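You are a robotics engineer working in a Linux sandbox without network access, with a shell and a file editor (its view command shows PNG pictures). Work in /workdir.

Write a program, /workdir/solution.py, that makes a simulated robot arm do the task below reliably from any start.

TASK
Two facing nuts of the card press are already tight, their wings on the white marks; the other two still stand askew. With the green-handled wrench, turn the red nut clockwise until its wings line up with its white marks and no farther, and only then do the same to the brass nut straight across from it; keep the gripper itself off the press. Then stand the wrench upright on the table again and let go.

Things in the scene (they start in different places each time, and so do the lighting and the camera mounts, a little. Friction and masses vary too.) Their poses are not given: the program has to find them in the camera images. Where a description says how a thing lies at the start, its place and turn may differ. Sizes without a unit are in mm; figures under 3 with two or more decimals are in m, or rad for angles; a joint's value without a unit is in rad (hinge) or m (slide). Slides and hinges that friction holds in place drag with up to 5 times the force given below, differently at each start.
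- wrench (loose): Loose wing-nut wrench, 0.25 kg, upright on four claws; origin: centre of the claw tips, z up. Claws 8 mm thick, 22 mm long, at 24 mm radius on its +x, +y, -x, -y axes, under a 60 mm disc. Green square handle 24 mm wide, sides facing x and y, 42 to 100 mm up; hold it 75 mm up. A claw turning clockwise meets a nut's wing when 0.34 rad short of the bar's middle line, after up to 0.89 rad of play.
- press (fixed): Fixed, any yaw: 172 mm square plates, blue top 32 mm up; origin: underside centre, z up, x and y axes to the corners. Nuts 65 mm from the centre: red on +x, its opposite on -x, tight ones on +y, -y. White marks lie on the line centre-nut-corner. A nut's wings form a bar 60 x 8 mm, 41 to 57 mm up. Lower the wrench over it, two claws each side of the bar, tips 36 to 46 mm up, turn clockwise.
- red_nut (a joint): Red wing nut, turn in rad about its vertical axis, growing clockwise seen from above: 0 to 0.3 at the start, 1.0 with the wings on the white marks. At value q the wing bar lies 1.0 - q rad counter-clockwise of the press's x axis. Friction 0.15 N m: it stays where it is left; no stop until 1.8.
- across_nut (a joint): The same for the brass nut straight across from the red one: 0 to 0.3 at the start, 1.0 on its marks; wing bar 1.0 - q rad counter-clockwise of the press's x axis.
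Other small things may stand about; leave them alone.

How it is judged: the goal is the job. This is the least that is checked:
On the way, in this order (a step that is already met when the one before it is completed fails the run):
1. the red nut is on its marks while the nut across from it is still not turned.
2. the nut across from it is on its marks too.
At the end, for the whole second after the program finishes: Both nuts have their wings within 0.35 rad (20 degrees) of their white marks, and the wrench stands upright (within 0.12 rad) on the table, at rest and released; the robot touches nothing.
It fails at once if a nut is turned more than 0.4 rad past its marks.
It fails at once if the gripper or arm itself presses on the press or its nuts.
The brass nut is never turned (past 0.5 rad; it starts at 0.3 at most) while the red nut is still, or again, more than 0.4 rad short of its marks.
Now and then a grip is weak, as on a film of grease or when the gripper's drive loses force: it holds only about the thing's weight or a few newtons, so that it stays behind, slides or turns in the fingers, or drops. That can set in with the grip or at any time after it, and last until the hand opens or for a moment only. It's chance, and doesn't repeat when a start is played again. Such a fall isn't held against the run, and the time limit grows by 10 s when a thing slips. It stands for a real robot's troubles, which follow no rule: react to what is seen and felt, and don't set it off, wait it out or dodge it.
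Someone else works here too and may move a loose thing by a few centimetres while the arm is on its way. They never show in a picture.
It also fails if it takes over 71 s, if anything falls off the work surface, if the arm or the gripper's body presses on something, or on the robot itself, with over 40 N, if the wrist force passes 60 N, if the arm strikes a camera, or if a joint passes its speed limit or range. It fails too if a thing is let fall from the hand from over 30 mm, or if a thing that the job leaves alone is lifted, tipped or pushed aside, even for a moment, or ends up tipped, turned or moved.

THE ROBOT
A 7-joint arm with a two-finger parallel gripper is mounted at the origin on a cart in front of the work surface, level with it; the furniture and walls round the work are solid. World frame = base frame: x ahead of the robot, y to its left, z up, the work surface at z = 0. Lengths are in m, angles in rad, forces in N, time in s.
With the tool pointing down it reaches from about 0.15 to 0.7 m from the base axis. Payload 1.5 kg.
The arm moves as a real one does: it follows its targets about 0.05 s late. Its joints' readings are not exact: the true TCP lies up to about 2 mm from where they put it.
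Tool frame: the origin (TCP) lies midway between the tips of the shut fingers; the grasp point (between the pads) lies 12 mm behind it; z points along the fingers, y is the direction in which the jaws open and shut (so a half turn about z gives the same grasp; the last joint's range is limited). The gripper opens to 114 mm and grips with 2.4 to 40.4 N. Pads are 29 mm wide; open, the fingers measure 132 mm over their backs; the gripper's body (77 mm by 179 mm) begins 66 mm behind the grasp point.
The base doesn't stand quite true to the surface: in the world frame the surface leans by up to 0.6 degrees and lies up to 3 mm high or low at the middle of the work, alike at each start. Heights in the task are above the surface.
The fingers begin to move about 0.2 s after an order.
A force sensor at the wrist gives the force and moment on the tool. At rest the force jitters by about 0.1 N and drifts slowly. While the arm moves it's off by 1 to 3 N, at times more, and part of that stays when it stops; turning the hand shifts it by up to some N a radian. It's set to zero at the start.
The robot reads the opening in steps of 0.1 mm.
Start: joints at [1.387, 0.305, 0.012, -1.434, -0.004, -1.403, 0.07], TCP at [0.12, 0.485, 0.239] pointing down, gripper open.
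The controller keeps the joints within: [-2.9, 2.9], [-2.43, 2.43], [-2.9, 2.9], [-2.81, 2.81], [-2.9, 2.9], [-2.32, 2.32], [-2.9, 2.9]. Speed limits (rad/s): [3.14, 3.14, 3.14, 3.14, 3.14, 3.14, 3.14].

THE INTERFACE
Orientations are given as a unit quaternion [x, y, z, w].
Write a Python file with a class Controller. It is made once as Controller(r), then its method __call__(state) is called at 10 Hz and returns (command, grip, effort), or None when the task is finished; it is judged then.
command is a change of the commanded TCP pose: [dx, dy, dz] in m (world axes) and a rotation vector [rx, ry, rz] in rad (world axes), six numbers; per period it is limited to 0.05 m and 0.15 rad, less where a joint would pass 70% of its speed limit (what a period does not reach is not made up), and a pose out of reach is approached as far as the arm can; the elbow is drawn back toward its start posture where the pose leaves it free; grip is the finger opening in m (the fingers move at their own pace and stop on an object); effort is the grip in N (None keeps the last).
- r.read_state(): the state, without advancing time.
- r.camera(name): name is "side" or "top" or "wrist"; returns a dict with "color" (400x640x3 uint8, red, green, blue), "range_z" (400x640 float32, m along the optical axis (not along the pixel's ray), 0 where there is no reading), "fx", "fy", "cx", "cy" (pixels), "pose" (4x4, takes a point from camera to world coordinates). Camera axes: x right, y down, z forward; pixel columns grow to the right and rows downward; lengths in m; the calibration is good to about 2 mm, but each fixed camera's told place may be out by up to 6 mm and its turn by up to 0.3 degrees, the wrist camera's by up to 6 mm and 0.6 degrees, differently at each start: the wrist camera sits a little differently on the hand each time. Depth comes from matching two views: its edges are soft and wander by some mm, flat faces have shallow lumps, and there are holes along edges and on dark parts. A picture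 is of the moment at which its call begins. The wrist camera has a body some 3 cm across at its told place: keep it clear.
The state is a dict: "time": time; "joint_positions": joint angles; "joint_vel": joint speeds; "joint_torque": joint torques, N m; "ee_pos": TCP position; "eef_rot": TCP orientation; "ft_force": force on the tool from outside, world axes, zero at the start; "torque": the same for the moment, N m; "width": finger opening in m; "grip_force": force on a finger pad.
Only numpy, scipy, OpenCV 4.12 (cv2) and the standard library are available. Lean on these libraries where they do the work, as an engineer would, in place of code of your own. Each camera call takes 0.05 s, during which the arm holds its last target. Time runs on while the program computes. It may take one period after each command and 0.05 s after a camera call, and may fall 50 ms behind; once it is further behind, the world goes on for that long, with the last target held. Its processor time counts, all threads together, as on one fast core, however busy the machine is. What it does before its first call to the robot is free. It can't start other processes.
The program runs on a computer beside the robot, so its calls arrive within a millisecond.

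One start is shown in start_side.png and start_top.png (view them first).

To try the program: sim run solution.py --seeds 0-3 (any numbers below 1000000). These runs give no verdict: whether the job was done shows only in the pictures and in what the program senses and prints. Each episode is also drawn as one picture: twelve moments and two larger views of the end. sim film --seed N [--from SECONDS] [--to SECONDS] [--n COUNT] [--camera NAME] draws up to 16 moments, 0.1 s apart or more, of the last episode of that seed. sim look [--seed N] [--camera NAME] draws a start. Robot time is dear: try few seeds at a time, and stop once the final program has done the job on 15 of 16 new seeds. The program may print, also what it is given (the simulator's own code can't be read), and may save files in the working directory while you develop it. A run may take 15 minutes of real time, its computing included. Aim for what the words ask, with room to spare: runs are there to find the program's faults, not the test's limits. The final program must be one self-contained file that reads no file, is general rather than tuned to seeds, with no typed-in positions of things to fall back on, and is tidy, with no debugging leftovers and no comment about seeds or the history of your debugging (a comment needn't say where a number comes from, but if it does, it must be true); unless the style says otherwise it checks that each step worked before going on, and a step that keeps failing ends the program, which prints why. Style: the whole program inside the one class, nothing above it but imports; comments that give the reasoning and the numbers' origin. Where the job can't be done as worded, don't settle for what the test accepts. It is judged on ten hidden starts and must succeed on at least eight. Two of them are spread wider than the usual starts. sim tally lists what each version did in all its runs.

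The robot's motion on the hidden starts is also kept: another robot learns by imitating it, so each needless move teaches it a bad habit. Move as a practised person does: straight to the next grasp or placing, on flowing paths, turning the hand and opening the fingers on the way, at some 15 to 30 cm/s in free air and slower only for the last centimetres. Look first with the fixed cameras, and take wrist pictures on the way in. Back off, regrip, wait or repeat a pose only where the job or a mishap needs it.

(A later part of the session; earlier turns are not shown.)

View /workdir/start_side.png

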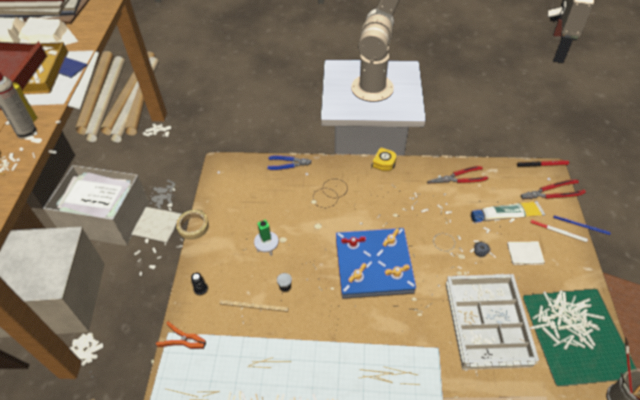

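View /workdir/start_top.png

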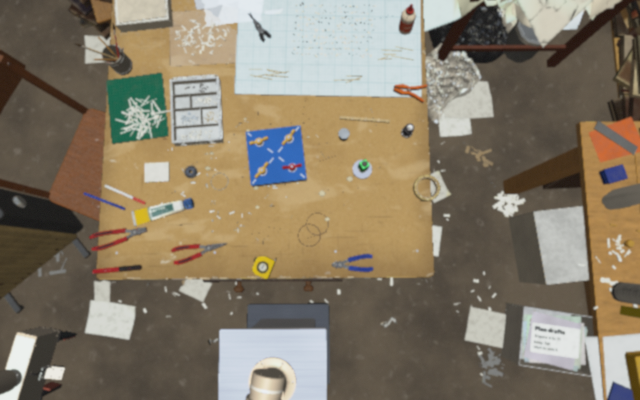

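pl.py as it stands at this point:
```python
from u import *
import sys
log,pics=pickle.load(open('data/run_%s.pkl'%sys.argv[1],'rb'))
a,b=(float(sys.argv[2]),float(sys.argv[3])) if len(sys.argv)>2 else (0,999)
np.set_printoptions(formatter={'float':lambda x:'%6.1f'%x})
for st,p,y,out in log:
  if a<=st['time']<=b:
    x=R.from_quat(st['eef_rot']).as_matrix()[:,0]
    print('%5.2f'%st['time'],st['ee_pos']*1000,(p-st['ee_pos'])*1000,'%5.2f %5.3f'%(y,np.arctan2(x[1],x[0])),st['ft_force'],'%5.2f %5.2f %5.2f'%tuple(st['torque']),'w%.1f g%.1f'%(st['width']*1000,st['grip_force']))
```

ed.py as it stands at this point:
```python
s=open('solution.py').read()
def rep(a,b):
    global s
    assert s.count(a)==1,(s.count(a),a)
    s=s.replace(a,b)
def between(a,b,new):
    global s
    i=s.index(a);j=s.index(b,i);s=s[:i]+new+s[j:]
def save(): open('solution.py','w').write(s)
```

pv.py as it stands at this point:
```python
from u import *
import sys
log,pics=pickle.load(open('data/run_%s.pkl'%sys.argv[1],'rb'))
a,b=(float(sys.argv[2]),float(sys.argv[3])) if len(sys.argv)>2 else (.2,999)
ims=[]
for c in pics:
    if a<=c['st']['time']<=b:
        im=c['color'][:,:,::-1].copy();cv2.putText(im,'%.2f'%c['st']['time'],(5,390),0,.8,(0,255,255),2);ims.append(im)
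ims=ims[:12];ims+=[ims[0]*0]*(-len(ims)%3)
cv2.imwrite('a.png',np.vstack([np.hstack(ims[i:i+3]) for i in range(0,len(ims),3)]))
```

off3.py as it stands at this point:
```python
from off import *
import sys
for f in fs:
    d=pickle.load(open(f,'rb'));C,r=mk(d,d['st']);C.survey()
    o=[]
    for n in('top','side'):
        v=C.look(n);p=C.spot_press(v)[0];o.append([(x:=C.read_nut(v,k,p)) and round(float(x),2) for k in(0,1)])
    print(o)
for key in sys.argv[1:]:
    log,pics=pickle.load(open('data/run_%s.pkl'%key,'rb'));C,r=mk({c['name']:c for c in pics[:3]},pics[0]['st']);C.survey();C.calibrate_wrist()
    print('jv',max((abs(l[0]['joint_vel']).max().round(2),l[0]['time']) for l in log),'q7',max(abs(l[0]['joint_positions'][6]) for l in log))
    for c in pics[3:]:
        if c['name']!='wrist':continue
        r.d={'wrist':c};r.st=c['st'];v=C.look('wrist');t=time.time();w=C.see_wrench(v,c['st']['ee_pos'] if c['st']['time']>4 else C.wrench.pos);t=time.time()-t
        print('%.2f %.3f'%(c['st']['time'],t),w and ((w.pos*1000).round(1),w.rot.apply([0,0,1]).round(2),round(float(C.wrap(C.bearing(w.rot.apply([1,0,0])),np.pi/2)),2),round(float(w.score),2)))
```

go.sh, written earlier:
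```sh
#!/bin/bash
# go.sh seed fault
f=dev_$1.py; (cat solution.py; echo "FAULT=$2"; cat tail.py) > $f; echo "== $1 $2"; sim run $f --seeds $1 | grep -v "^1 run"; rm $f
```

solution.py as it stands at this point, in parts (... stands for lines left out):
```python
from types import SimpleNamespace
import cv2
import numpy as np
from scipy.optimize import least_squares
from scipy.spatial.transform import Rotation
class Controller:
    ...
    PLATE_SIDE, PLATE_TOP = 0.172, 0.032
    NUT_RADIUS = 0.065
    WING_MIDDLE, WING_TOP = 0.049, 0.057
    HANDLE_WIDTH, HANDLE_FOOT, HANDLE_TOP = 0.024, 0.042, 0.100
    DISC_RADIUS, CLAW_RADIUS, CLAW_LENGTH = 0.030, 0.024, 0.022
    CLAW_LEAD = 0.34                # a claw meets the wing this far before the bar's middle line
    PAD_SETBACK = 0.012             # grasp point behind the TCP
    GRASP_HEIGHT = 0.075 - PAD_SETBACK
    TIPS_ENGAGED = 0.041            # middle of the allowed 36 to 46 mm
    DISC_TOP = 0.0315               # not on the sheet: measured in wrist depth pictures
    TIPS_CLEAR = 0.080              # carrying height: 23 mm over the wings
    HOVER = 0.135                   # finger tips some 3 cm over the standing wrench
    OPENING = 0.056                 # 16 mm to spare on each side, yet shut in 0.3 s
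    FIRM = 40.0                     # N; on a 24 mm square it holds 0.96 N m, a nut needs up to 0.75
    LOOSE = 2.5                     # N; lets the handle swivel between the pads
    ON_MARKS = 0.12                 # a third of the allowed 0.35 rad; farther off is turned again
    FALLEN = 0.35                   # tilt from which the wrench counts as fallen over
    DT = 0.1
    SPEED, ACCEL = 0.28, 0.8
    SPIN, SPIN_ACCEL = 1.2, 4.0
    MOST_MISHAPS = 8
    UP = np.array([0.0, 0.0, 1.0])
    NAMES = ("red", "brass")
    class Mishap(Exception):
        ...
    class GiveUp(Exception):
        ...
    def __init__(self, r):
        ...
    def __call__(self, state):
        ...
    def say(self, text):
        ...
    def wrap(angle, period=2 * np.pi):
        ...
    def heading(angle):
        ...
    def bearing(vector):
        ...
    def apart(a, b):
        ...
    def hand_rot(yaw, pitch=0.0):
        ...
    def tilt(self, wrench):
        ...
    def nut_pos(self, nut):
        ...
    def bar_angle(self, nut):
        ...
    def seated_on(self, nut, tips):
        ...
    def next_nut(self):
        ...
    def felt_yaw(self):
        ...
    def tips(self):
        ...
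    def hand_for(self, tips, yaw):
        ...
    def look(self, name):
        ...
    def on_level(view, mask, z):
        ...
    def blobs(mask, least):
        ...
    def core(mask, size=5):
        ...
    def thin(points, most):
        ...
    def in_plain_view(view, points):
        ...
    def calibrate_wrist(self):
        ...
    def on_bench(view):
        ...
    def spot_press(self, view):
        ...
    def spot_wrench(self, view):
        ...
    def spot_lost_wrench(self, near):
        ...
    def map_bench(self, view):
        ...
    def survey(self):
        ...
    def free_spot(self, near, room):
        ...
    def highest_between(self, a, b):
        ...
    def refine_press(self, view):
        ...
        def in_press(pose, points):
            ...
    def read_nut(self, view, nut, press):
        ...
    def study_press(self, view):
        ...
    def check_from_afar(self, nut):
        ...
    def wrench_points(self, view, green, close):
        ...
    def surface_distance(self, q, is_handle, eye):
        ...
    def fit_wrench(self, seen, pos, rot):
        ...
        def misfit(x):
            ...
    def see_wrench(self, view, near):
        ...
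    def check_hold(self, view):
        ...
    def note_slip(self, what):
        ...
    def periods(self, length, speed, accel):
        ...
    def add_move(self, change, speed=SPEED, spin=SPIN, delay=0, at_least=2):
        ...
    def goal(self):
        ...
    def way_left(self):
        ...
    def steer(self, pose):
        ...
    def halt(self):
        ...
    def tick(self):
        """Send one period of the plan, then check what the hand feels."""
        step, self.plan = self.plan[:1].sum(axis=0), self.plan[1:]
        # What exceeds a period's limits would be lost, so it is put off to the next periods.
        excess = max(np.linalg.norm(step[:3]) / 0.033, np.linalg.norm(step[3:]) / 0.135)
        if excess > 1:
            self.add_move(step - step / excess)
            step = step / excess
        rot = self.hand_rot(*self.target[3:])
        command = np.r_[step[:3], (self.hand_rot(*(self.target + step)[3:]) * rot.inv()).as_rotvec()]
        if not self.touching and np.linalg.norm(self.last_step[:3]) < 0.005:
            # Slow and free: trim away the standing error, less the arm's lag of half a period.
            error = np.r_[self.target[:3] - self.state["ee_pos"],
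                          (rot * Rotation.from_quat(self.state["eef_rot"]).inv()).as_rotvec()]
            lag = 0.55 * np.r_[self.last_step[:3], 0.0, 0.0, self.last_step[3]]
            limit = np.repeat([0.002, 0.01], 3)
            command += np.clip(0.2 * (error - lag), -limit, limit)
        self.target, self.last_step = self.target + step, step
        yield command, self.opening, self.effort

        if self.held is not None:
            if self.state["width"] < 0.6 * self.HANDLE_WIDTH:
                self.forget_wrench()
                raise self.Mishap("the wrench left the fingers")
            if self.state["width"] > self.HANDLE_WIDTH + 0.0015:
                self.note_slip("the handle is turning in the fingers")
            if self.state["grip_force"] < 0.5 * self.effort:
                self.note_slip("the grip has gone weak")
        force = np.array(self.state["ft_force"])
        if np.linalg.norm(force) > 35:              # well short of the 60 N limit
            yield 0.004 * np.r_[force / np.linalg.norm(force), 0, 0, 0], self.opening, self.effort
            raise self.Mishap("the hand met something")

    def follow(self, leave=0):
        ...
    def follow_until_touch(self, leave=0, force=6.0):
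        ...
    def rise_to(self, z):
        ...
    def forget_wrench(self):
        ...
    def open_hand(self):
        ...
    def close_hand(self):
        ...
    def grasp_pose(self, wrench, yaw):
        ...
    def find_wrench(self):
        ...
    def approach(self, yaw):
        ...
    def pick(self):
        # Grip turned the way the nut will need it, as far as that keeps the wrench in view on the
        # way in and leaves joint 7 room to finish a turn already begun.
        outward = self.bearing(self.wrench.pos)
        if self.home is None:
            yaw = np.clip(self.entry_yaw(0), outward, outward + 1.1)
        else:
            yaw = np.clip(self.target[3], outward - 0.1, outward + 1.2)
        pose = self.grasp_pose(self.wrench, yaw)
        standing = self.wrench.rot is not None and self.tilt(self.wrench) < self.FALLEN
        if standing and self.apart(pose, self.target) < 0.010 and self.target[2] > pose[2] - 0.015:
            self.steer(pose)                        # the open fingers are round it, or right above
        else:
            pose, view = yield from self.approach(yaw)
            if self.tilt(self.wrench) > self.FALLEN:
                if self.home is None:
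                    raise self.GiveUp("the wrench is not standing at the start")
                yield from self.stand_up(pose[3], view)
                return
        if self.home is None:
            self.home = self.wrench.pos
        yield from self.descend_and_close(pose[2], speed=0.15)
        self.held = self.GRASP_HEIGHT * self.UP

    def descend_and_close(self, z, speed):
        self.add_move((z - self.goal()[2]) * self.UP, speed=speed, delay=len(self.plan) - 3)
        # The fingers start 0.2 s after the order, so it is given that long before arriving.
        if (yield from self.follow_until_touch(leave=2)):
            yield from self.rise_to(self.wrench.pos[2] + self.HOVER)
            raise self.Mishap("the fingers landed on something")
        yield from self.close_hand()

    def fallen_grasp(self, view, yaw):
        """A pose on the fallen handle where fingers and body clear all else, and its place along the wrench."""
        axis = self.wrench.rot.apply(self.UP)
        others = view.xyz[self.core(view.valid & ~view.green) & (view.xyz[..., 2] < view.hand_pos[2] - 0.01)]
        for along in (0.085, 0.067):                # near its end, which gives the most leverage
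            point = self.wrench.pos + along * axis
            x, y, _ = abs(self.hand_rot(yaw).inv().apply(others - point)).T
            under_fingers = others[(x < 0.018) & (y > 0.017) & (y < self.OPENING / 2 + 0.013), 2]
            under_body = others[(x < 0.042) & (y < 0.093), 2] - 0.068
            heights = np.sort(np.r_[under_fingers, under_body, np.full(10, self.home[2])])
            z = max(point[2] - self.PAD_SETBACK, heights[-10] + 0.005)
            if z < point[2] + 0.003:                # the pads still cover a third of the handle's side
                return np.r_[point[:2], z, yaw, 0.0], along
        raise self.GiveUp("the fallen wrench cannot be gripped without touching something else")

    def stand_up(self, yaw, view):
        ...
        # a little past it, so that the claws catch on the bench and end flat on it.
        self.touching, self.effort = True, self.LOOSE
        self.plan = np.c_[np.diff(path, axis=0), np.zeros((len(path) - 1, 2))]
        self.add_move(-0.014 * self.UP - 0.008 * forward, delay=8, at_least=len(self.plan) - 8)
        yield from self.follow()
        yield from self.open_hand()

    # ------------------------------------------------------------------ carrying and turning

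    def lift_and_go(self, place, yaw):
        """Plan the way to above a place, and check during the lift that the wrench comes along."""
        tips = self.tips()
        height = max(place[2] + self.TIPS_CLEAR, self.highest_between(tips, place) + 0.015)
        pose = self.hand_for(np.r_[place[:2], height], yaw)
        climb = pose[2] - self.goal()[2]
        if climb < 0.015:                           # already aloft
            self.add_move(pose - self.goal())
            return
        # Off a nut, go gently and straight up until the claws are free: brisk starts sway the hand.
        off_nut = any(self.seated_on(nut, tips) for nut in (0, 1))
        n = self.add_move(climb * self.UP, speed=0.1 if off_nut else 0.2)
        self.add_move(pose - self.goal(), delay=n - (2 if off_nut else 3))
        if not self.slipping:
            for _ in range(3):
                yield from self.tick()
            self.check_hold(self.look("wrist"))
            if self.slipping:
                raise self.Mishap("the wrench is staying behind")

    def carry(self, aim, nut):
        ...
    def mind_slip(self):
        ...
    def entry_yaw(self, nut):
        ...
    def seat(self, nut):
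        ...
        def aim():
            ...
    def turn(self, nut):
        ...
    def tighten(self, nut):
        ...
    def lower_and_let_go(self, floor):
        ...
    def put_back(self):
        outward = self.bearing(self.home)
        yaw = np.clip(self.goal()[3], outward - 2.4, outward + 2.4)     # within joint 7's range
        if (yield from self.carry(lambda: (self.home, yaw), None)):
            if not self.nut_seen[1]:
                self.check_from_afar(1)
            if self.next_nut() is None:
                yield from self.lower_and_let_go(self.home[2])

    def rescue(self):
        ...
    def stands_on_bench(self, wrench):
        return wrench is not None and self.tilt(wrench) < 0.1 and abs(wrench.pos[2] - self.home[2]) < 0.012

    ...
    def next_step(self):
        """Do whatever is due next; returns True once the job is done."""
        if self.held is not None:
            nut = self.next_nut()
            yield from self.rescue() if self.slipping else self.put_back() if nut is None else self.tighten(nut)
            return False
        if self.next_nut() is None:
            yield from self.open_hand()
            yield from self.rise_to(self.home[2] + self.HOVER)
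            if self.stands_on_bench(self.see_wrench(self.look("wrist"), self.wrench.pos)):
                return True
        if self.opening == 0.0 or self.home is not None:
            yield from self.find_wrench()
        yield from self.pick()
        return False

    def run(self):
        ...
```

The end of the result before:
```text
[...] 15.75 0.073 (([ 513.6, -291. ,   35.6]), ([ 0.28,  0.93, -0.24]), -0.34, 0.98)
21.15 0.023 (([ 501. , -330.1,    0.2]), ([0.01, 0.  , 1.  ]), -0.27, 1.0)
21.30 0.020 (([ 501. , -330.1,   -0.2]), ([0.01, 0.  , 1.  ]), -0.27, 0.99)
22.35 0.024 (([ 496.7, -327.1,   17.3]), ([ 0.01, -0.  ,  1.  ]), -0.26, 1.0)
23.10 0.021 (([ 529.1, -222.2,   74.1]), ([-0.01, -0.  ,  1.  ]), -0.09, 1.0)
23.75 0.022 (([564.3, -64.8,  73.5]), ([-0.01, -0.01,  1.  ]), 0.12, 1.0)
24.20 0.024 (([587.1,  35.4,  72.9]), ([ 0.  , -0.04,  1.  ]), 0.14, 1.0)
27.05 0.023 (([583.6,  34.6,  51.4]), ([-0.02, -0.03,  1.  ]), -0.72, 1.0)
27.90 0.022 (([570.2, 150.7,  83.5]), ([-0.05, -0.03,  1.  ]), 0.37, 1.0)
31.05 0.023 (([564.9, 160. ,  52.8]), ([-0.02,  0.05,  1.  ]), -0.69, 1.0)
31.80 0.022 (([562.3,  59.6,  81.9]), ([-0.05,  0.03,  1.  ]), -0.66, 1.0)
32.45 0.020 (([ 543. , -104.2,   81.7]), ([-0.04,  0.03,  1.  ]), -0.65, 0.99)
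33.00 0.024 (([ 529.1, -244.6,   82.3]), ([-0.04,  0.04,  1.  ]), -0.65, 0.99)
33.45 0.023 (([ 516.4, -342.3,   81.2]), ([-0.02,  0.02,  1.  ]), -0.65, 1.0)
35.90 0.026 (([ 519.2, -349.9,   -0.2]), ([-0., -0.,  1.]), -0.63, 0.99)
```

```bash
cd /workdir; python pl.py 35875_1794 20.3 25.3 | cut -c1-140;  python pl.py 35875_1794 26.5 28.2
```

```text
20.35 [ 506.2 -321.2   71.7] [  -2.5   -4.3   -7.7]  1.28 1.281 [  -1.0    0.3    4.7] -0.02  0.06  0.00 w24.0 g2.5
20.45 [ 503.3 -330.3   68.8] [  -0.6    1.3   -6.5]  1.28 1.276 [  -0.9   -1.6    3.3] -0.15  0.07 -0.01 w24.0 g2.5
20.55 [ 501.3 -336.4   66.2] [   0.8    5.2   -5.0]  1.28 1.275 [  -0.4   -2.4    3.9] -0.37 -0.05 -0.02 w24.0 g2.5
20.65 [ 500.4 -336.3   63.5] [   1.5    4.4   -2.7]  1.28 1.277 [  -0.4   -1.2    4.6] -0.20  0.10  0.00 w24.0 g2.5
20.75 [ 501.0 -335.0   62.4] [   0.8    3.1   -1.6]  1.28 1.281 [  -1.0   -1.7    5.2] -0.31  0.19  0.01 w24.0 g2.5
20.85 [ 501.2 -334.7   62.1] [   0.7    2.8   -1.3]  1.28 1.282 [  -0.9   -1.6    5.1] -0.29  0.16  0.02 w24.0 g2.5
20.95 [ 501.3 -334.6   62.1] [   0.6    2.7   -1.2]  1.28 1.282 [  -1.0   -1.7    5.4] -0.31  0.19 -0.01 w24.0 g2.5
21.05 [ 504.4 -326.0   59.9] [  -2.5   -5.9    1.0]  1.28 1.295 [   1.1    0.9   -1.4]  0.14 -0.09  0.08 w31.0 g0.0
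21.15 [ 505.8 -325.3   59.8] [  -3.9   -6.6    1.0]  1.28 1.293 [   0.5   -0.3   -0.3]  0.00 -0.00  0.01 w41.7 g0.0
21.30 [ 502.9 -330.7   60.2] [  -1.0   -0.9    1.6]  1.29 1.285 [   0.1    0.3   -0.0] -0.01  0.02 -0.02 w54.8 g0.0
21.45 [ 501.3 -332.1   60.2] [   0.6    1.6    2.5]  1.30 1.284 [   0.0    0.0   -0.0]  0.00  0.02  0.02 w56.0 g0.0
21.55 [ 501.3 -332.6   60.5] [   0.5    2.5    2.3]  1.30 1.290 [   0.1    0.2   -0.6] -0.01 -0.01  0.01 w56.0 g0.0
21.65 [ 501.2 -332.8   61.8] [   0.6    2.7    0.9]  1.30 1.297 [   0.1    0.0   -0.3] -0.00 -0.01  0.01 w56.0 g0.0
21.75 [ 501.0 -332.1   62.8] [   0.8    2.0   -0.0]  1.30 1.299 [   0.1   -0.1   -0.3]  0.01  0.02 -0.00 w49.1 g0.0
21.85 [ 501.2 -331.4   63.6] [   0.6    1.3   -0.8]  1.30 1.301 [   0.0   -0.1    0.3] -0.01 -0.00 -0.00 w38.2 g0.0
21.95 [ 501.6 -330.6   63.9] [   0.2    0.5   -1.1]  1.30 1.302 [  -0.1    0.0   -0.3]  0.00 -0.01  0.02 w27.0 g0.0
22.05 [ 502.2 -330.4   63.9] [  -0.4    0.2    2.0]  1.30 1.302 [  -0.1   -0.5    0.1] -0.09  0.05 -0.00 w23.9 g40.0
22.15 [ 501.2 -329.6   64.1] [   0.6   -0.5   11.4]  1.30 1.302 [   0.0   -0.1   -3.7]  0.02 -0.03  0.01 w23.9 g40.0
22.25 [ 498.1 -327.7   68.1] [   3.7   -2.4   23.3]  1.30 1.303 [   0.3   -0.0   -3.9]  0.04 -0.01 -0.00 w23.9 g40.0
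22.35 [ 497.7 -327.5   81.5] [   4.1   -2.6   25.7]  1.30 1.303 [   0.4    0.5   -2.8]  0.02 -0.00  0.01 w23.9 g40.0
22.50 [ 501.6 -329.2   98.9] [   1.2    2.9   24.3]  1.31 1.303 [   1.0   -0.8   -4.0]  0.01 -0.14 -0.01 w23.9 g40.0
22.60 [ 499.2 -327.1  115.1] [   6.3   12.5   17.6]  1.32 1.305 [  -0.7   -0.8   -2.2]  0.01  0.07 -0.01 w23.9 g40.0
22.70 [ 500.8 -326.6  129.2] [   9.3   31.2    6.7]  1.35 1.308 [   0.8   -2.6   -3.0] -0.34 -0.08  0.01 w23.9 g40.0
22.80 [ 502.9 -311.9  137.5] [  13.6   43.6   -1.7]  1.39 1.328 [  -1.5   -0.4   -1.2] -0.16  0.26  0.02 w23.9 g40.0
22.90 [ 514.8 -285.3  138.9] [   8.2   44.0   -3.0]  1.42 1.366 [   0.6   -1.1   -2.6] -0.30 -0.05  0.03 w23.9 g40.0
23.00 [ 522.7 -250.9  138.3] [   6.7   36.6   -2.4]  1.46 1.413 [  -0.9   -0.6   -3.6] -0.13  0.08 -0.00 w23.9 g40.0
23.10 [ 528.6 -222.5  138.2] [   7.2   35.2   -2.3]  1.50 1.455 [  -0.6    0.7   -3.4]  0.01  0.01 -0.01 w23.9 g40.0
23.25 [ 535.5 -202.3  138.1] [   6.7   42.1   -2.2]  1.53 1.483 [   2.0   -0.8   -1.7] -0.07 -0.24  0.01 w23.9 g40.0
23.35 [ 535.9 -180.7  138.3] [  12.8   47.4   -2.4]  1.57 1.511 [  -1.8   -2.9   -3.3] -0.24  0.23  0.01 w23.9 g40.0
23.45 [ 548.3 -145.7  137.8] [   6.7   39.5   -2.0]  1.61 1.562 [   1.9    1.1   -4.8]  0.09 -0.17  0.03 w23.9 g40.0
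23.55 [ 554.3 -116.3  137.9] [   7.2   37.2   -2.1]  1.65 1.600 [  -0.6    0.2   -1.6] -0.04  0.04  0.02 w23.9 g40.0
23.65 [ 559.0  -91.4  137.9] [   8.9   39.3   -2.1]  1.68 1.633 [  -0.7   -1.7   -2.1] -0.01  0.01  0.00 w23.9 g40.0
23.75 [ 563.6  -65.9  138.7] [  10.9   40.7   -2.9]  1.71 1.668 [   0.1   -0.0   -2.6] -0.06  0.02  0.01 w23.9 g40.0
23.90 [ 571.3  -39.6  139.8] [   9.7   41.3   -3.9]  1.71 1.702 [   0.1   -0.7   -3.4] -0.07 -0.01  0.05 w23.9 g40.0
24.00 [ 575.4  -21.2  140.0] [  10.5   42.0   -4.2]  1.68 1.700 [  -0.9   -1.3   -3.5] -0.30  0.14  0.01 w23.9 g40.0
24.10 [ 583.9   12.9  139.3] [   4.9   19.3   -3.4]  1.67 1.703 [   1.0   -0.2   -3.2]  0.03 -0.06  0.02 w23.9 g40.0
24.20 [ 587.6   30.9  139.4] [   2.3    4.3   -3.6]  1.66 1.685 [   0.3    0.3   -1.9]  0.10  0.04  0.01 w23.9 g40.0
24.35 [ 589.2   36.1  139.0] [   1.0   -3.4   -6.7]  1.66 1.669 [   0.1   -0.2   -2.1]  0.02  0.02 -0.00 w23.9 g40.0
24.45 [ 589.2   33.9  136.6] [   1.0   -1.9  -11.5]  1.66 1.661 [  -0.8   -0.3   -2.5] -0.00  0.02  0.01 w23.9 g40.0
24.55 [ 591.5   31.6  131.4] [  -1.2    0.4  -13.5]  1.66 1.659 [  -0.2   -0.2   -1.9] -0.03  0.01  0.01 w23.9 g40.0
24.65 [ 593.3   29.5  123.1] [  -3.0    2.4  -12.3]  1.66 1.655 [   0.1   -0.1   -2.3] -0.01 -0.06 -0.00 w23.9 g40.0
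24.75 [ 589.7   27.0  114.7] [   0.6    5.0   -7.6]  1.66 1.652 [  -1.7   -1.1   -2.2] -0.13  0.14  0.00 w23.9 g40.0
24.85 [ 590.7   28.8  108.6] [  -0.7    3.1   -1.4]  1.62 1.654 [  -0.4    0.4   -2.7]  0.01  0.01 -0.00 w23.9 g40.0
24.95 [ 591.4   30.5  106.8] [  -1.7    1.4    0.4]  1.54 1.638 [   0.7   -0.1   -2.5]  0.01 -0.07 -0.01 w23.9 g40.0
25.05 [ 589.6   31.0  106.4] [  -0.3    1.0    0.8]  1.45 1.578 [  -0.8   -0.4   -3.2] -0.00  0.01  0.00 w23.9 g40.0
25.15 [ 588.3   31.1  105.6] [   0.6    0.9    1.6]  1.36 1.496 [  -0.4    0.1   -2.8] -0.00  0.00 -0.00 w23.9 g40.0
25.25 [ 587.1   31.3  105.0] [   1.4    0.9    2.2]  1.27 1.405 [  -0.3    0.2   -1.9] -0.02  0.02  0.01 w23.9 g40.0
26.55 [ 585.6   35.8  105.6] [   0.3   -1.5    1.6]  0.57 0.511 [   1.3    0.7   -0.2]  0.22 -0.22  0.30 w23.9 g40.0
26.65 [ 585.7   35.0  104.6] [   0.2   -0.7    2.6]  0.65 0.536 [   0.6   -0.2   -2.3]  0.04 -0.09  0.02 w23.9 g40.0
26.75 [ 586.2   33.4  104.6] [  -0.3    0.9    5.9]  0.75 0.592 [  -0.1   -0.2   -2.4] -0.01 -0.01 -0.01 w23.9 g40.0
26.85 [ 586.0   32.5  105.8] [  -0.1    1.8   12.7]  0.83 0.684 [  -0.6    0.7   -2.5]  0.01  0.01 -0.00 w23.9 g40.0
26.95 [ 584.8   31.4  111.0] [   1.1    2.9   15.7]  0.88 0.780 [   0.3   -1.1   -4.1] -0.01 -0.06  0.02 w23.9 g40.0
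27.05 [ 581.3   30.1  118.7] [   4.6    4.2   16.1]  0.90 0.846 [  -0.6   -0.9   -2.9] -0.07  0.10  0.01 w23.9 g40.0
27.20 [ 584.7   31.4  127.3] [   0.6    6.2   15.6]  0.88 0.884 [   1.2   -0.7   -4.2] -0.01 -0.14 -0.01 w23.9 g40.0
27.30 [ 583.6   32.6  137.4] [  -0.0   15.0    8.8]  0.83 0.885 [   0.4   -0.9   -3.3] -0.10  0.00  0.00 w23.9 g40.0
27.40 [ 583.7   38.3  145.1] [  -3.0   25.8    1.1]  0.75 0.850 [   0.9   -1.7   -1.8] -0.17 -0.01  0.01 w23.9 g40.0
27.50 [ 583.0   53.0  146.9] [  -6.3   34.4   -0.7]  0.63 0.781 [  -0.4   -0.2   -3.0] -0.11 -0.08  0.01 w23.9 g40.0
27.60 [ 579.4   73.0  147.4] [  -6.7   37.5   -1.2]  0.51 0.678 [   0.0   -2.1   -3.1] -0.14 -0.02 -0.00 w23.9 g40.0
27.70 [ 575.1   98.6  147.9] [  -6.4   35.1   -1.7]  0.39 0.560 [   1.0   -0.3   -3.0]  0.02 -0.06 -0.01 w23.9 g40.0
27.80 [ 569.5  123.4  149.6] [  -3.7   26.9   -3.4]  0.30 0.441 [  -0.7   -0.1   -1.0] -0.01  0.04  0.01 w23.9 g40.0
27.90 [ 564.9  146.9  150.5] [  -1.0   13.2   -4.3]  0.25 0.347 [  -0.7    1.0   -3.0]  0.25  0.08  0.01 w23.9 g40.0
28.05 [ 564.6  157.8  150.9] [  -1.9    5.4   -8.5]  0.23 0.279 [   0.1   -0.7   -2.3] -0.13 -0.04  0.02 w23.9 g40.0
28.15 [ 562.9  161.5  150.1] [  -0.4    1.5  -15.4]  0.23 0.241 [  -1.2    0.4   -3.6]  0.20  0.06  0.00 w23.9 g40.0
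```

```bash
cd /workdir; python - <<'E'
from ed import *
between("    def fallen_grasp","    # ------------------------------------------------------------------ carrying",'''    # ------------------------------------------------------------------ a fallen wrench

    def fallen_grasp(self, view, yaw):
        """A pose on the fallen handle where the hand clears all else, and its place along the wrench."""
        others = view.xyz[self.core(view.valid & ~view.green) & (view.xyz[..., 2] < view.hand_pos[2] - 0.01)
                          & (self.apart(view.xyz, self.wrench.pos) < 0.2)]
        own = self.wrench.rot.inv().apply(others - self.wrench.pos)
        others = others[(np.hypot(own[:, 0], own[:, 1]) > self.DISC_RADIUS + 0.004) | (own[:, 2] > self.HANDLE_FOOT)]
        for along in (0.085, 0.067):                # best near its end, for the most leverage
            point = self.wrench.pos + along * self.wrench.rot.apply(self.UP)
            x, y, _ = abs(self.hand_rot(yaw).inv().apply(others - point)).T
            # Outlines of the open fingers and of the gripper's body, with 3 to 4 mm to spare.
            under_fingers = others[(x < 0.018) & (y > 0.017) & (y < self.OPENING / 2 + 0.013), 2]
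            under_body = others[(x < 0.042) & (y < 0.093), 2] - 0.066
            heights = np.sort(np.r_[under_fingers, under_body, np.full(10, self.home[2])])
            z = max(point[2] - self.PAD_SETBACK, heights[-10] + 0.005)
            if z < point[2] + 0.003:                # the pads still cover a third of the handle's side
                return np.r_[point[:2], z, yaw, 0.0], along
        raise self.GiveUp("the fallen wrench cannot be gripped without touching something else")

    def resting_height(self, along, tilt):
        """Height of a point of the axis when the tilted wrench rests on a claw, the disc's rim or the handle."""
        edges = [(self.CLAW_RADIUS + 0.004, 0.0), (self.DISC_RADIUS, self.CLAW_LENGTH),
                 (self.DISC_RADIUS, self.DISC_TOP), (self.HANDLE_WIDTH / 2, self.HANDLE_TOP)]
        return np.max([(along - s) * np.cos(tilt) + radius * np.sin(tilt) for radius, s in edges], axis=0)

    def plan_swing(self, along, tilt, forward):
        """Plan the gripped point's arc about the lowest claw's edge, from that tilt to upright."""
        tilts = tilt * (1 + np.cos(np.linspace(0, np.pi, int(9 + 8 * tilt)))) / 2
        reach = along * np.sin(tilts) - (self.CLAW_RADIUS + 0.004) * np.cos(tilts)
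        path = np.outer(reach, forward) + np.outer(self.resting_height(along, tilts), self.UP)
        self.plan = np.c_[np.diff(path, axis=0), np.zeros((len(path) - 1, 2))]

    def stand_up(self, yaw, view):
        """Raise a fallen wrench by its handle's end, which swivels between loosened pads."""
        self.say("standing the fallen wrench up")
        axis, tilt = self.wrench.rot.apply(self.UP), self.tilt(self.wrench)
        forward = self.heading(self.bearing(axis))
        pose, along = self.fallen_grasp(view, yaw)
        self.steer(pose)
        yield from self.follow(leave=2)
        yield from self.descend_and_close(pose[2], speed=0.12)

        middle = self.wrench.pos + self.HANDLE_FOOT * axis
        aloft = self.wrench.pos[2] + along * axis[2] - self.resting_height(along, tilt) - self.home[2]
        if tilt > 2.0 or aloft > 0.008 or self.apart(self.free_spot(self.wrench.pos, 0.035), self.wrench.pos) > 0.01:
            # It lies on or against something: take it to bare bench first, just as it is.
            spot = self.free_spot(middle, 0.075)
            lift = max(self.highest_between(middle, spot) + 0.02 - aloft, 0.02)
            self.add_move((spot - middle) * [1, 1, 0], speed=0.2, delay=self.add_move(lift * self.UP, speed=0.15) - 1)
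            self.add_move(-(lift + aloft) * self.UP, speed=0.08, delay=len(self.plan) - 1)
            self.wrench = SimpleNamespace(pos=spot, rot=None)
            yield from self.follow(leave=6)
            yield from self.follow_until_touch(force=4.0)

        # Its own weight swings it until it hangs some 0.5 rad from upright. From there a claw,
        # pressed lightly on the bench, gives the hold that the rest of the swing needs.
        self.effort = self.LOOSE
        self.plan_swing(along, min(tilt, 1.8), forward)         # 1.8 rad: lying on disc and handle
        yield from self.follow()
        for _ in range(2):
            wrench = self.see_wrench(self.look("wrist"), self.target)
            if wrench is None or self.state["width"] < 0.6 * self.HANDLE_WIDTH or self.tilt(wrench) < 0.15:
                break
            tilt, axis = self.tilt(wrench), wrench.rot.apply(self.UP)
            aloft = wrench.pos[2] - self.resting_height(0.0, tilt) - self.home[2]
            self.touching = True
            self.add_move(-(max(aloft, 0) + 0.006) * self.UP, speed=0.04)
            yield from self.follow()
            self.plan_swing(along, tilt, forward * np.sign(forward @ axis))
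            self.add_move(-0.005 * self.UP, at_least=len(self.plan))
            yield from self.follow()
        self.wrench = SimpleNamespace(pos=self.target[:3] * [1, 1, 0], rot=None)
        yield from self.open_hand()

''')
rep("height = max(place[2] + self.TIPS_CLEAR, self","height = max(max(place[2], self.home[2]) + self.TIPS_CLEAR, self")
rep('''        yield command, self.opening, self.effort
''','''        squeeze = self.state["grip_force"]
        yield command, self.opening, self.effort
''')
rep('''            if self.state["grip_force"] < 0.5 * self.effort:
''','''            # One low reading can also come from a sideways knock unloading that pad.
            if max(squeeze, self.state["grip_force"]) < 0.5 * self.effort:
''')
rep('''        if self.next_nut() is None:
            yield from self.open_hand()
''','''        if self.next_nut() is None and abs(self.wrench.pos[2] - self.home[2]) < 0.012:
            yield from self.open_hand()
''')
rep('''            yaw = np.clip(self.target[3], outward - 0.1, outward + 1.2)
''','''            yaw = np.clip(self.target[3], outward - (1.8 if self.next_nut() is None else 0.1), outward + 1.2)
''')
rep('''            yield from self.find_wrench()
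        yield from self.pick()
''','''            yield from self.find_wrench()
        if self.next_nut() is not None or not self.stands_on_bench(self.wrench):
            yield from self.pick()
''')
rep("        return wrench is not None and self.tilt(wrench) < 0.1","        if wrench is None or wrench.rot is None:\n            return False\n        return self.tilt(wrench) < 0.1")
save()
E
./go.sh 7 '("drop","T>0.8",.4)' > o7 & ./go.sh 3 '("drop","q[0]>.9 and dp<.045",.4)' > o3 & ./go.sh 8 '("drop","q[1]>.9 and dp>.2",.4)' > o8 & ./go.sh 6 '("drop","T>.9",.05)' >o6; wait; cat o7 o3 o8 o6
```

```text
== 7 ("drop","T>0.8",.4)
seed 7: ran (34.9 s)
  peaks (forces smoothed over 0.04 s; joint_speed as a share of its limit): {'wrist_N': 7.49, 'joint_speed': 0.5}
  printed:
    FAULT drop 6.35 [ 0.531 -0.306  0.085]
    [ 6.5 s] the grip has gone weak
    [ 6.5 s] setting the wrench down to grip it afresh
    [ 7.2 s] the wrench left the fingers
    [ 9.8 s] standing the fallen wrench up
    [33.5 s] done: red nut seen -0.015 rad from its marks, brass nut seen -0.021 rad from its marks; the wrench stands
    LOG 35875_2028
seed 7 drawn, picture: /workdir/pics/film_31_7.png
== 3 ("drop","q[0]>.9 and dp<.045",.4)
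seed 3: ran (24.75 s)
  peaks (forces smoothed over 0.04 s; joint_speed as a share of its limit): {'wrist_N': 6.34, 'joint_speed': 0.41}; upsets: ['wrench was moved 25 mm at 2.7 s']
  printed:
    FAULT drop 12.15 [0.591 0.048 0.084]
    [12.3 s] the grip has gone weak
    [12.9 s] the wrench left the fingers
    [23.4 s] done: red nut seen -0.030 rad from its marks, brass nut seen -0.045 rad from its marks; the wrench stands
    LOG 35940_2032
seed 3 drawn, picture: /workdir/pics/film_33_3.png
== 8 ("drop","q[1]>.9 and dp>.2",.4)
seed 8: ran (29.0 s)
  peaks (forces smoothed over 0.04 s; joint_speed as a share of its limit): {'wrist_N': 7.46, 'joint_speed': 0.45}; upsets: ['wrench was moved 16 mm at 3.4 s']
  printed:
    FAULT drop 16.95 [ 0.512 -0.117  0.083]
    [17.1 s] the grip has gone weak
    [17.1 s] setting the wrench down to grip it afresh
    [17.8 s] the wrench left the fingers
    [20.1 s] standing the fallen wrench up
    [27.6 s] done: red nut seen -0.014 rad from its marks, brass nut seen -0.022 rad from its marks; the wrench stands
    LOG 33342_2026
seed 8 drawn, picture: /workdir/pics/film_32_8.png
== 6 ("drop","T>.9",.05)
seed 6: ran (10.12 s, 0.07 s of it while the program computed)
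  peaks (forces smoothed over 0.04 s; joint_speed as a share of its limit): {'wrist_N': 6.79, 'joint_speed': 0.46}
  printed:
    FAULT drop 6.25 [ 0.535 -0.209  0.085]
    [ 6.7 s] the wrench left the fingers
    [ 8.7 s] standing the fallen wrench up
    [ 8.7 s] stopping: the fallen wrench cannot be gripped without touching something else
    LOG 34103_2035
seed 6 drawn, picture: /workdir/pics/film_34_6.png
```

```bash
cd /workdir; sim film --seed 8 --from 20 --to 27.5 --n 16 --camera wrist; python pv.py 34103_2035 6 10;  OMP_NUM_THREADS=1 python off3.py 34103_2035 35875_2028 33342_2026 35940_2032| sed 's/array//g' | tail -n +9
```

View /workdir/a.png

```text
picture: /workdir/pics/part_2_8.png
jv (np.float64(1.36), 3.25) q7 1.8184260898697637
2.65 0.018 (([ 491.1, -260.6,   -0.5]), ([-0., -0.,  1.]), -0.3, 0.99)
3.10 0.019 (([ 492.7, -261. ,    0.3]), ([ 0.02, -0.  ,  1.  ]), -0.27, 0.98)
3.55 0.024 (([ 491.9, -260.9,    0.6]), ([-0.01, -0.  ,  1.  ]), -0.29, 0.99)
5.60 0.020 (([ 487.1, -258.6,   20.6]), ([ 0.02, -0.01,  1.  ]), -0.32, 1.0)
6.45 0.020 (([ 569.9, -166.5,   84.2]), ([-0.01,  0.  ,  1.  ]), -0.43, 0.99)
7.30 0.050 None
8.35 0.067 (([ 635.9, -217.9,   35.7]), ([ 0.96,  0.16, -0.22]), 0.07, 0.98)
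8.70 0.065 (([ 638. , -218.1,   36.8]), ([ 0.96,  0.16, -0.23]), 0.17, 0.99)
jv (np.float64(1.56), 25.35) q7 2.3045929256894797
2.95 0.017 (([ 519.1, -349.2,   -0.7]), ([-0.  , -0.01,  1.  ]), 0.59, 0.98)
3.40 0.015 (([ 519.6, -347.1,   -1.1]), ([-0.01, -0.02,  1.  ]), 0.58, 0.99)
3.85 0.016 (([ 519.7, -348.9,   -0.6]), ([-0.01, -0.01,  1.  ]), 0.5, 0.99)
5.80 0.019 (([ 515.8, -346.3,   21.7]), ([ 0.01, -0.  ,  1.  ]), 0.59, 0.99)
6.55 0.020 (([ 540. , -243.7,   83.7]), ([-0.01, -0.02,  1.  ]), -0.7, 0.99)
6.60 0.021 (([ 544.1, -229.8,   71.9]), ([-0.01, -0.01,  1.  ]), -0.65, 0.99)
7.75 0.040 (([ 579.1, -106.4,   28.4]), ([-0.98,  0.19, -0.09]), 0.17, 0.92)
7.90 0.037 (([ 527.6, -167.2,   38.7]), ([-0.32,  0.92, -0.21]), 0.34, 1.0)
8.05 0.037 (([ 578.2, -108.7,   29.7]), ([-0.97,  0.23, -0.11]), -0.25, 0.93)
9.20 0.062 (([ 524.8, -151.6,   37.6]), ([-0.37,  0.9 , -0.25]), 0.4, 0.98)
9.85 0.060 (([ 524.1, -147.4,   35.3]), ([-0.36,  0.9 , -0.23]), 0.38, 0.97)
14.30 0.061 (([ 555.1, -227. ,   22.5]), ([-0.3 ,  0.78,  0.55]), 0.39, 1.0)
16.05 0.020 (([ 560.5, -243.8,    1.9]), ([-0.03,  0.08,  1.  ]), 0.36, 1.0)
16.50 0.022 (([ 559.7, -233.7,    0.1]), ([-0.01, -0.  ,  1.  ]), 0.38, 0.99)
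16.65 0.015 (([ 559.5, -233.4,    0. ]), ([0., 0., 1.]), 0.37, 1.0)
18.00 0.016 (([ 560.9, -233.5,   -0.1]), ([-0.01,  0.  ,  1.  ]), 0.37, 0.99)
20.05 0.020 (([ 554.7, -229.7,   23.9]), ([ 0.02, -0.01,  1.  ]), 0.39, 1.0)
20.90 0.014 (([ 573.3, -117.7,   82.2]), ([-0.01, -0.02,  1.  ]), -0.57, 0.99)
21.55 0.022 (([585.8,  11.9,  82.7]), ([-0.01, -0.02,  1.  ]), 0.01, 0.99)
24.60 0.021 (([582.2,  35.2,  52.2]), ([ 0.01, -0.02,  1.  ]), -0.71, 0.99)
25.45 0.020 (([570. , 148.8,  83.9]), ([-0.02, -0.01,  1.  ]), 0.38, 0.99)
28.60 0.019 (([563.1, 161.6,  53.2]), ([0.  , 0.02, 1.  ]), -0.71, 1.0)
29.35 0.021 (([560.7,  58.3,  82.4]), ([-0.02,  0.02,  1.  ]), -0.64, 0.99)
30.00 0.022 (([ 544. , -103.6,   83. ]), ([-0.03,  0.01,  1.  ]), -0.66, 1.0)
30.55 0.020 (([ 528.8, -244.2,   83.7]), ([-0.02,  0.01,  1.  ]), -0.65, 0.99)
31.00 0.021 (([ 518.4, -343.9,   83.2]), ([-0.02,  0.02,  1.  ]), -0.65, 0.99)
33.55 0.012 (([ 521.6, -350.1,   -0.3]), ([-0.01, -0.  ,  1.  ]), -0.66, 0.99)
jv (np.float64(1.42), 12.6) q7 2.4493040486213724
2.95 0.020 (([ 523.6, -336.3,   -0. ]), ([-0.  ,  0.01,  1.  ]), -0.2, 0.99)
3.40 0.024 (([ 532.2, -323.4,    0.1]), ([0.01, 0.02, 1.  ]), -0.18, 0.99)
3.75 0.015 (([ 534.5, -321.2,   -0.4]), ([-0.02, -0.01,  1.  ]), -0.18, 0.99)
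5.20 0.020 (([ 530. , -320.1,   23.9]), ([-0., -0.,  1.]), -0.18, 1.0)
5.95 0.020 (([ 520.5, -216.3,   86.5]), ([-0.01, -0.  ,  1.  ]), 0.25, 0.99)
6.60 0.021 (([499.8, -55.6,  86.7]), ([-0.01, -0.  ,  1.  ]), -0.63, 0.99)
7.15 0.023 (([483.3,  81.6,  86.2]), ([-0.01, -0.01,  1.  ]), -0.07, 1.0)
7.50 0.023 (([474.2, 153.3,  86.8]), ([-0.01, -0.02,  1.  ]), 0.23, 1.0)
11.65 0.021 (([469.3, 158.6,  53.6]), ([0., 0., 1.]), -0.75, 0.99)
12.70 0.023 (([491.3,  48.5,  82.5]), ([-0.01, -0.01,  1.  ]), 0.06, 1.0)
15.95 0.018 (([486. ,  29.4,  53.2]), ([0., 0., 1.]), -0.74, 1.0)
16.70 0.020 (([504. , -68.9,  83.7]), ([-0.02,  0.  ,  1.  ]), -0.68, 1.0)
17.15 0.020 (([ 516.1, -172.4,   83.1]), ([-0.02,  0.  ,  1.  ]), -0.7, 0.99)
18.40 0.044 (([ 533.6, -256.5,   41.7]), ([ 0.53, -0.81, -0.24]), -0.75, 0.99)
19.85 0.040 (([ 545.4, -262.4,   38.4]), ([ 0.45, -0.86, -0.25]), 0.48, 0.96)
20.10 0.037 (([ 545.9, -262.8,   37.6]), ([ 0.45, -0.86, -0.24]), 0.48, 0.97)
25.15 0.023 (([ 520.6, -215.3,   10.4]), ([ 0.16, -0.3 ,  0.94]), 0.5, 0.99)
26.50 0.020 (([ 520. , -212.8,   -0.2]), ([-0.01, -0.  ,  1.  ]), 0.5, 1.0)
27.65 0.021 (([ 518. , -211.2,   -0.3]), ([-0.  , -0.01,  1.  ]), 0.46, 0.99)
jv (np.float64(1.27), 12.45) q7 1.119329086898749
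2.75 0.024 (([ 406.4, -303.3,   -1.9]), ([-0.  ,  0.01,  1.  ]), 0.25, 0.98)
3.10 0.014 (([ 408. , -300.9,   -1.7]), ([-0.01, -0.  ,  1.  ]), 0.25, 0.99)
3.55 0.015 (([ 409.4, -300.3,   -0.8]), ([-0.01, -0.02,  1.  ]), 0.23, 0.99)
5.30 0.022 (([ 404.6, -296.8,   22.8]), ([ 0.  , -0.02,  1.  ]), 0.25, 1.0)
6.05 0.020 (([ 463. , -209.1,   85.7]), ([-0.01, -0.02,  1.  ]), 0.38, 1.0)
6.70 0.021 (([540.3, -74.4,  87.2]), ([-0.01,  0.  ,  1.  ]), 0.6, 1.0)
7.35 0.027 (([609.1,  61.2,  85. ]), ([-0.01, -0.  ,  1.  ]), -0.78, 0.99)
11.60 0.021 (([608.2,  68.5,  53.5]), ([ 0.01, -0.  ,  1.  ]), -0.16, 1.0)
12.65 0.017 (([562.1,  18.9,  32.3]), ([-0.01, -0.02,  1.  ]), 0.39, 0.99)
13.50 0.020 (([561.7,  19.6,  32.1]), ([ 0.02, -0.02,  1.  ]), 0.39, 0.99)
13.65 0.021 (([561.2,  19.2,  32.1]), ([ 0.03, -0.01,  1.  ]), 0.44, 0.99)
14.50 0.021 (([561.9,  18.7,  32.4]), ([ 0.  , -0.01,  1.  ]), 0.38, 0.99)
15.95 0.021 (([553. ,  17.5,  49.5]), ([0.02, 0.  , 1.  ]), 0.43, 1.0)
16.30 0.016 (([529.5,  -3.3,  79.1]), ([ 0.01, -0.01,  1.  ]), 0.66, 0.99)
19.35 0.016 (([508.5, -18.7,  52.3]), ([ 0.01, -0.  ,  1.  ]), -0.14, 1.0)
20.10 0.019 (([ 482.5, -111.7,   81.7]), ([-0.01, -0.  ,  1.  ]), -0.08, 0.98)
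20.85 0.015 (([ 418.4, -277.8,   82.7]), ([-0.02,  0.  ,  1.  ]), -0.09, 0.99)
23.40 0.020 (([ 410.7, -297.7,   -0.7]), ([-0.02, -0.02,  1.  ]), -0.09, 0.99)
```

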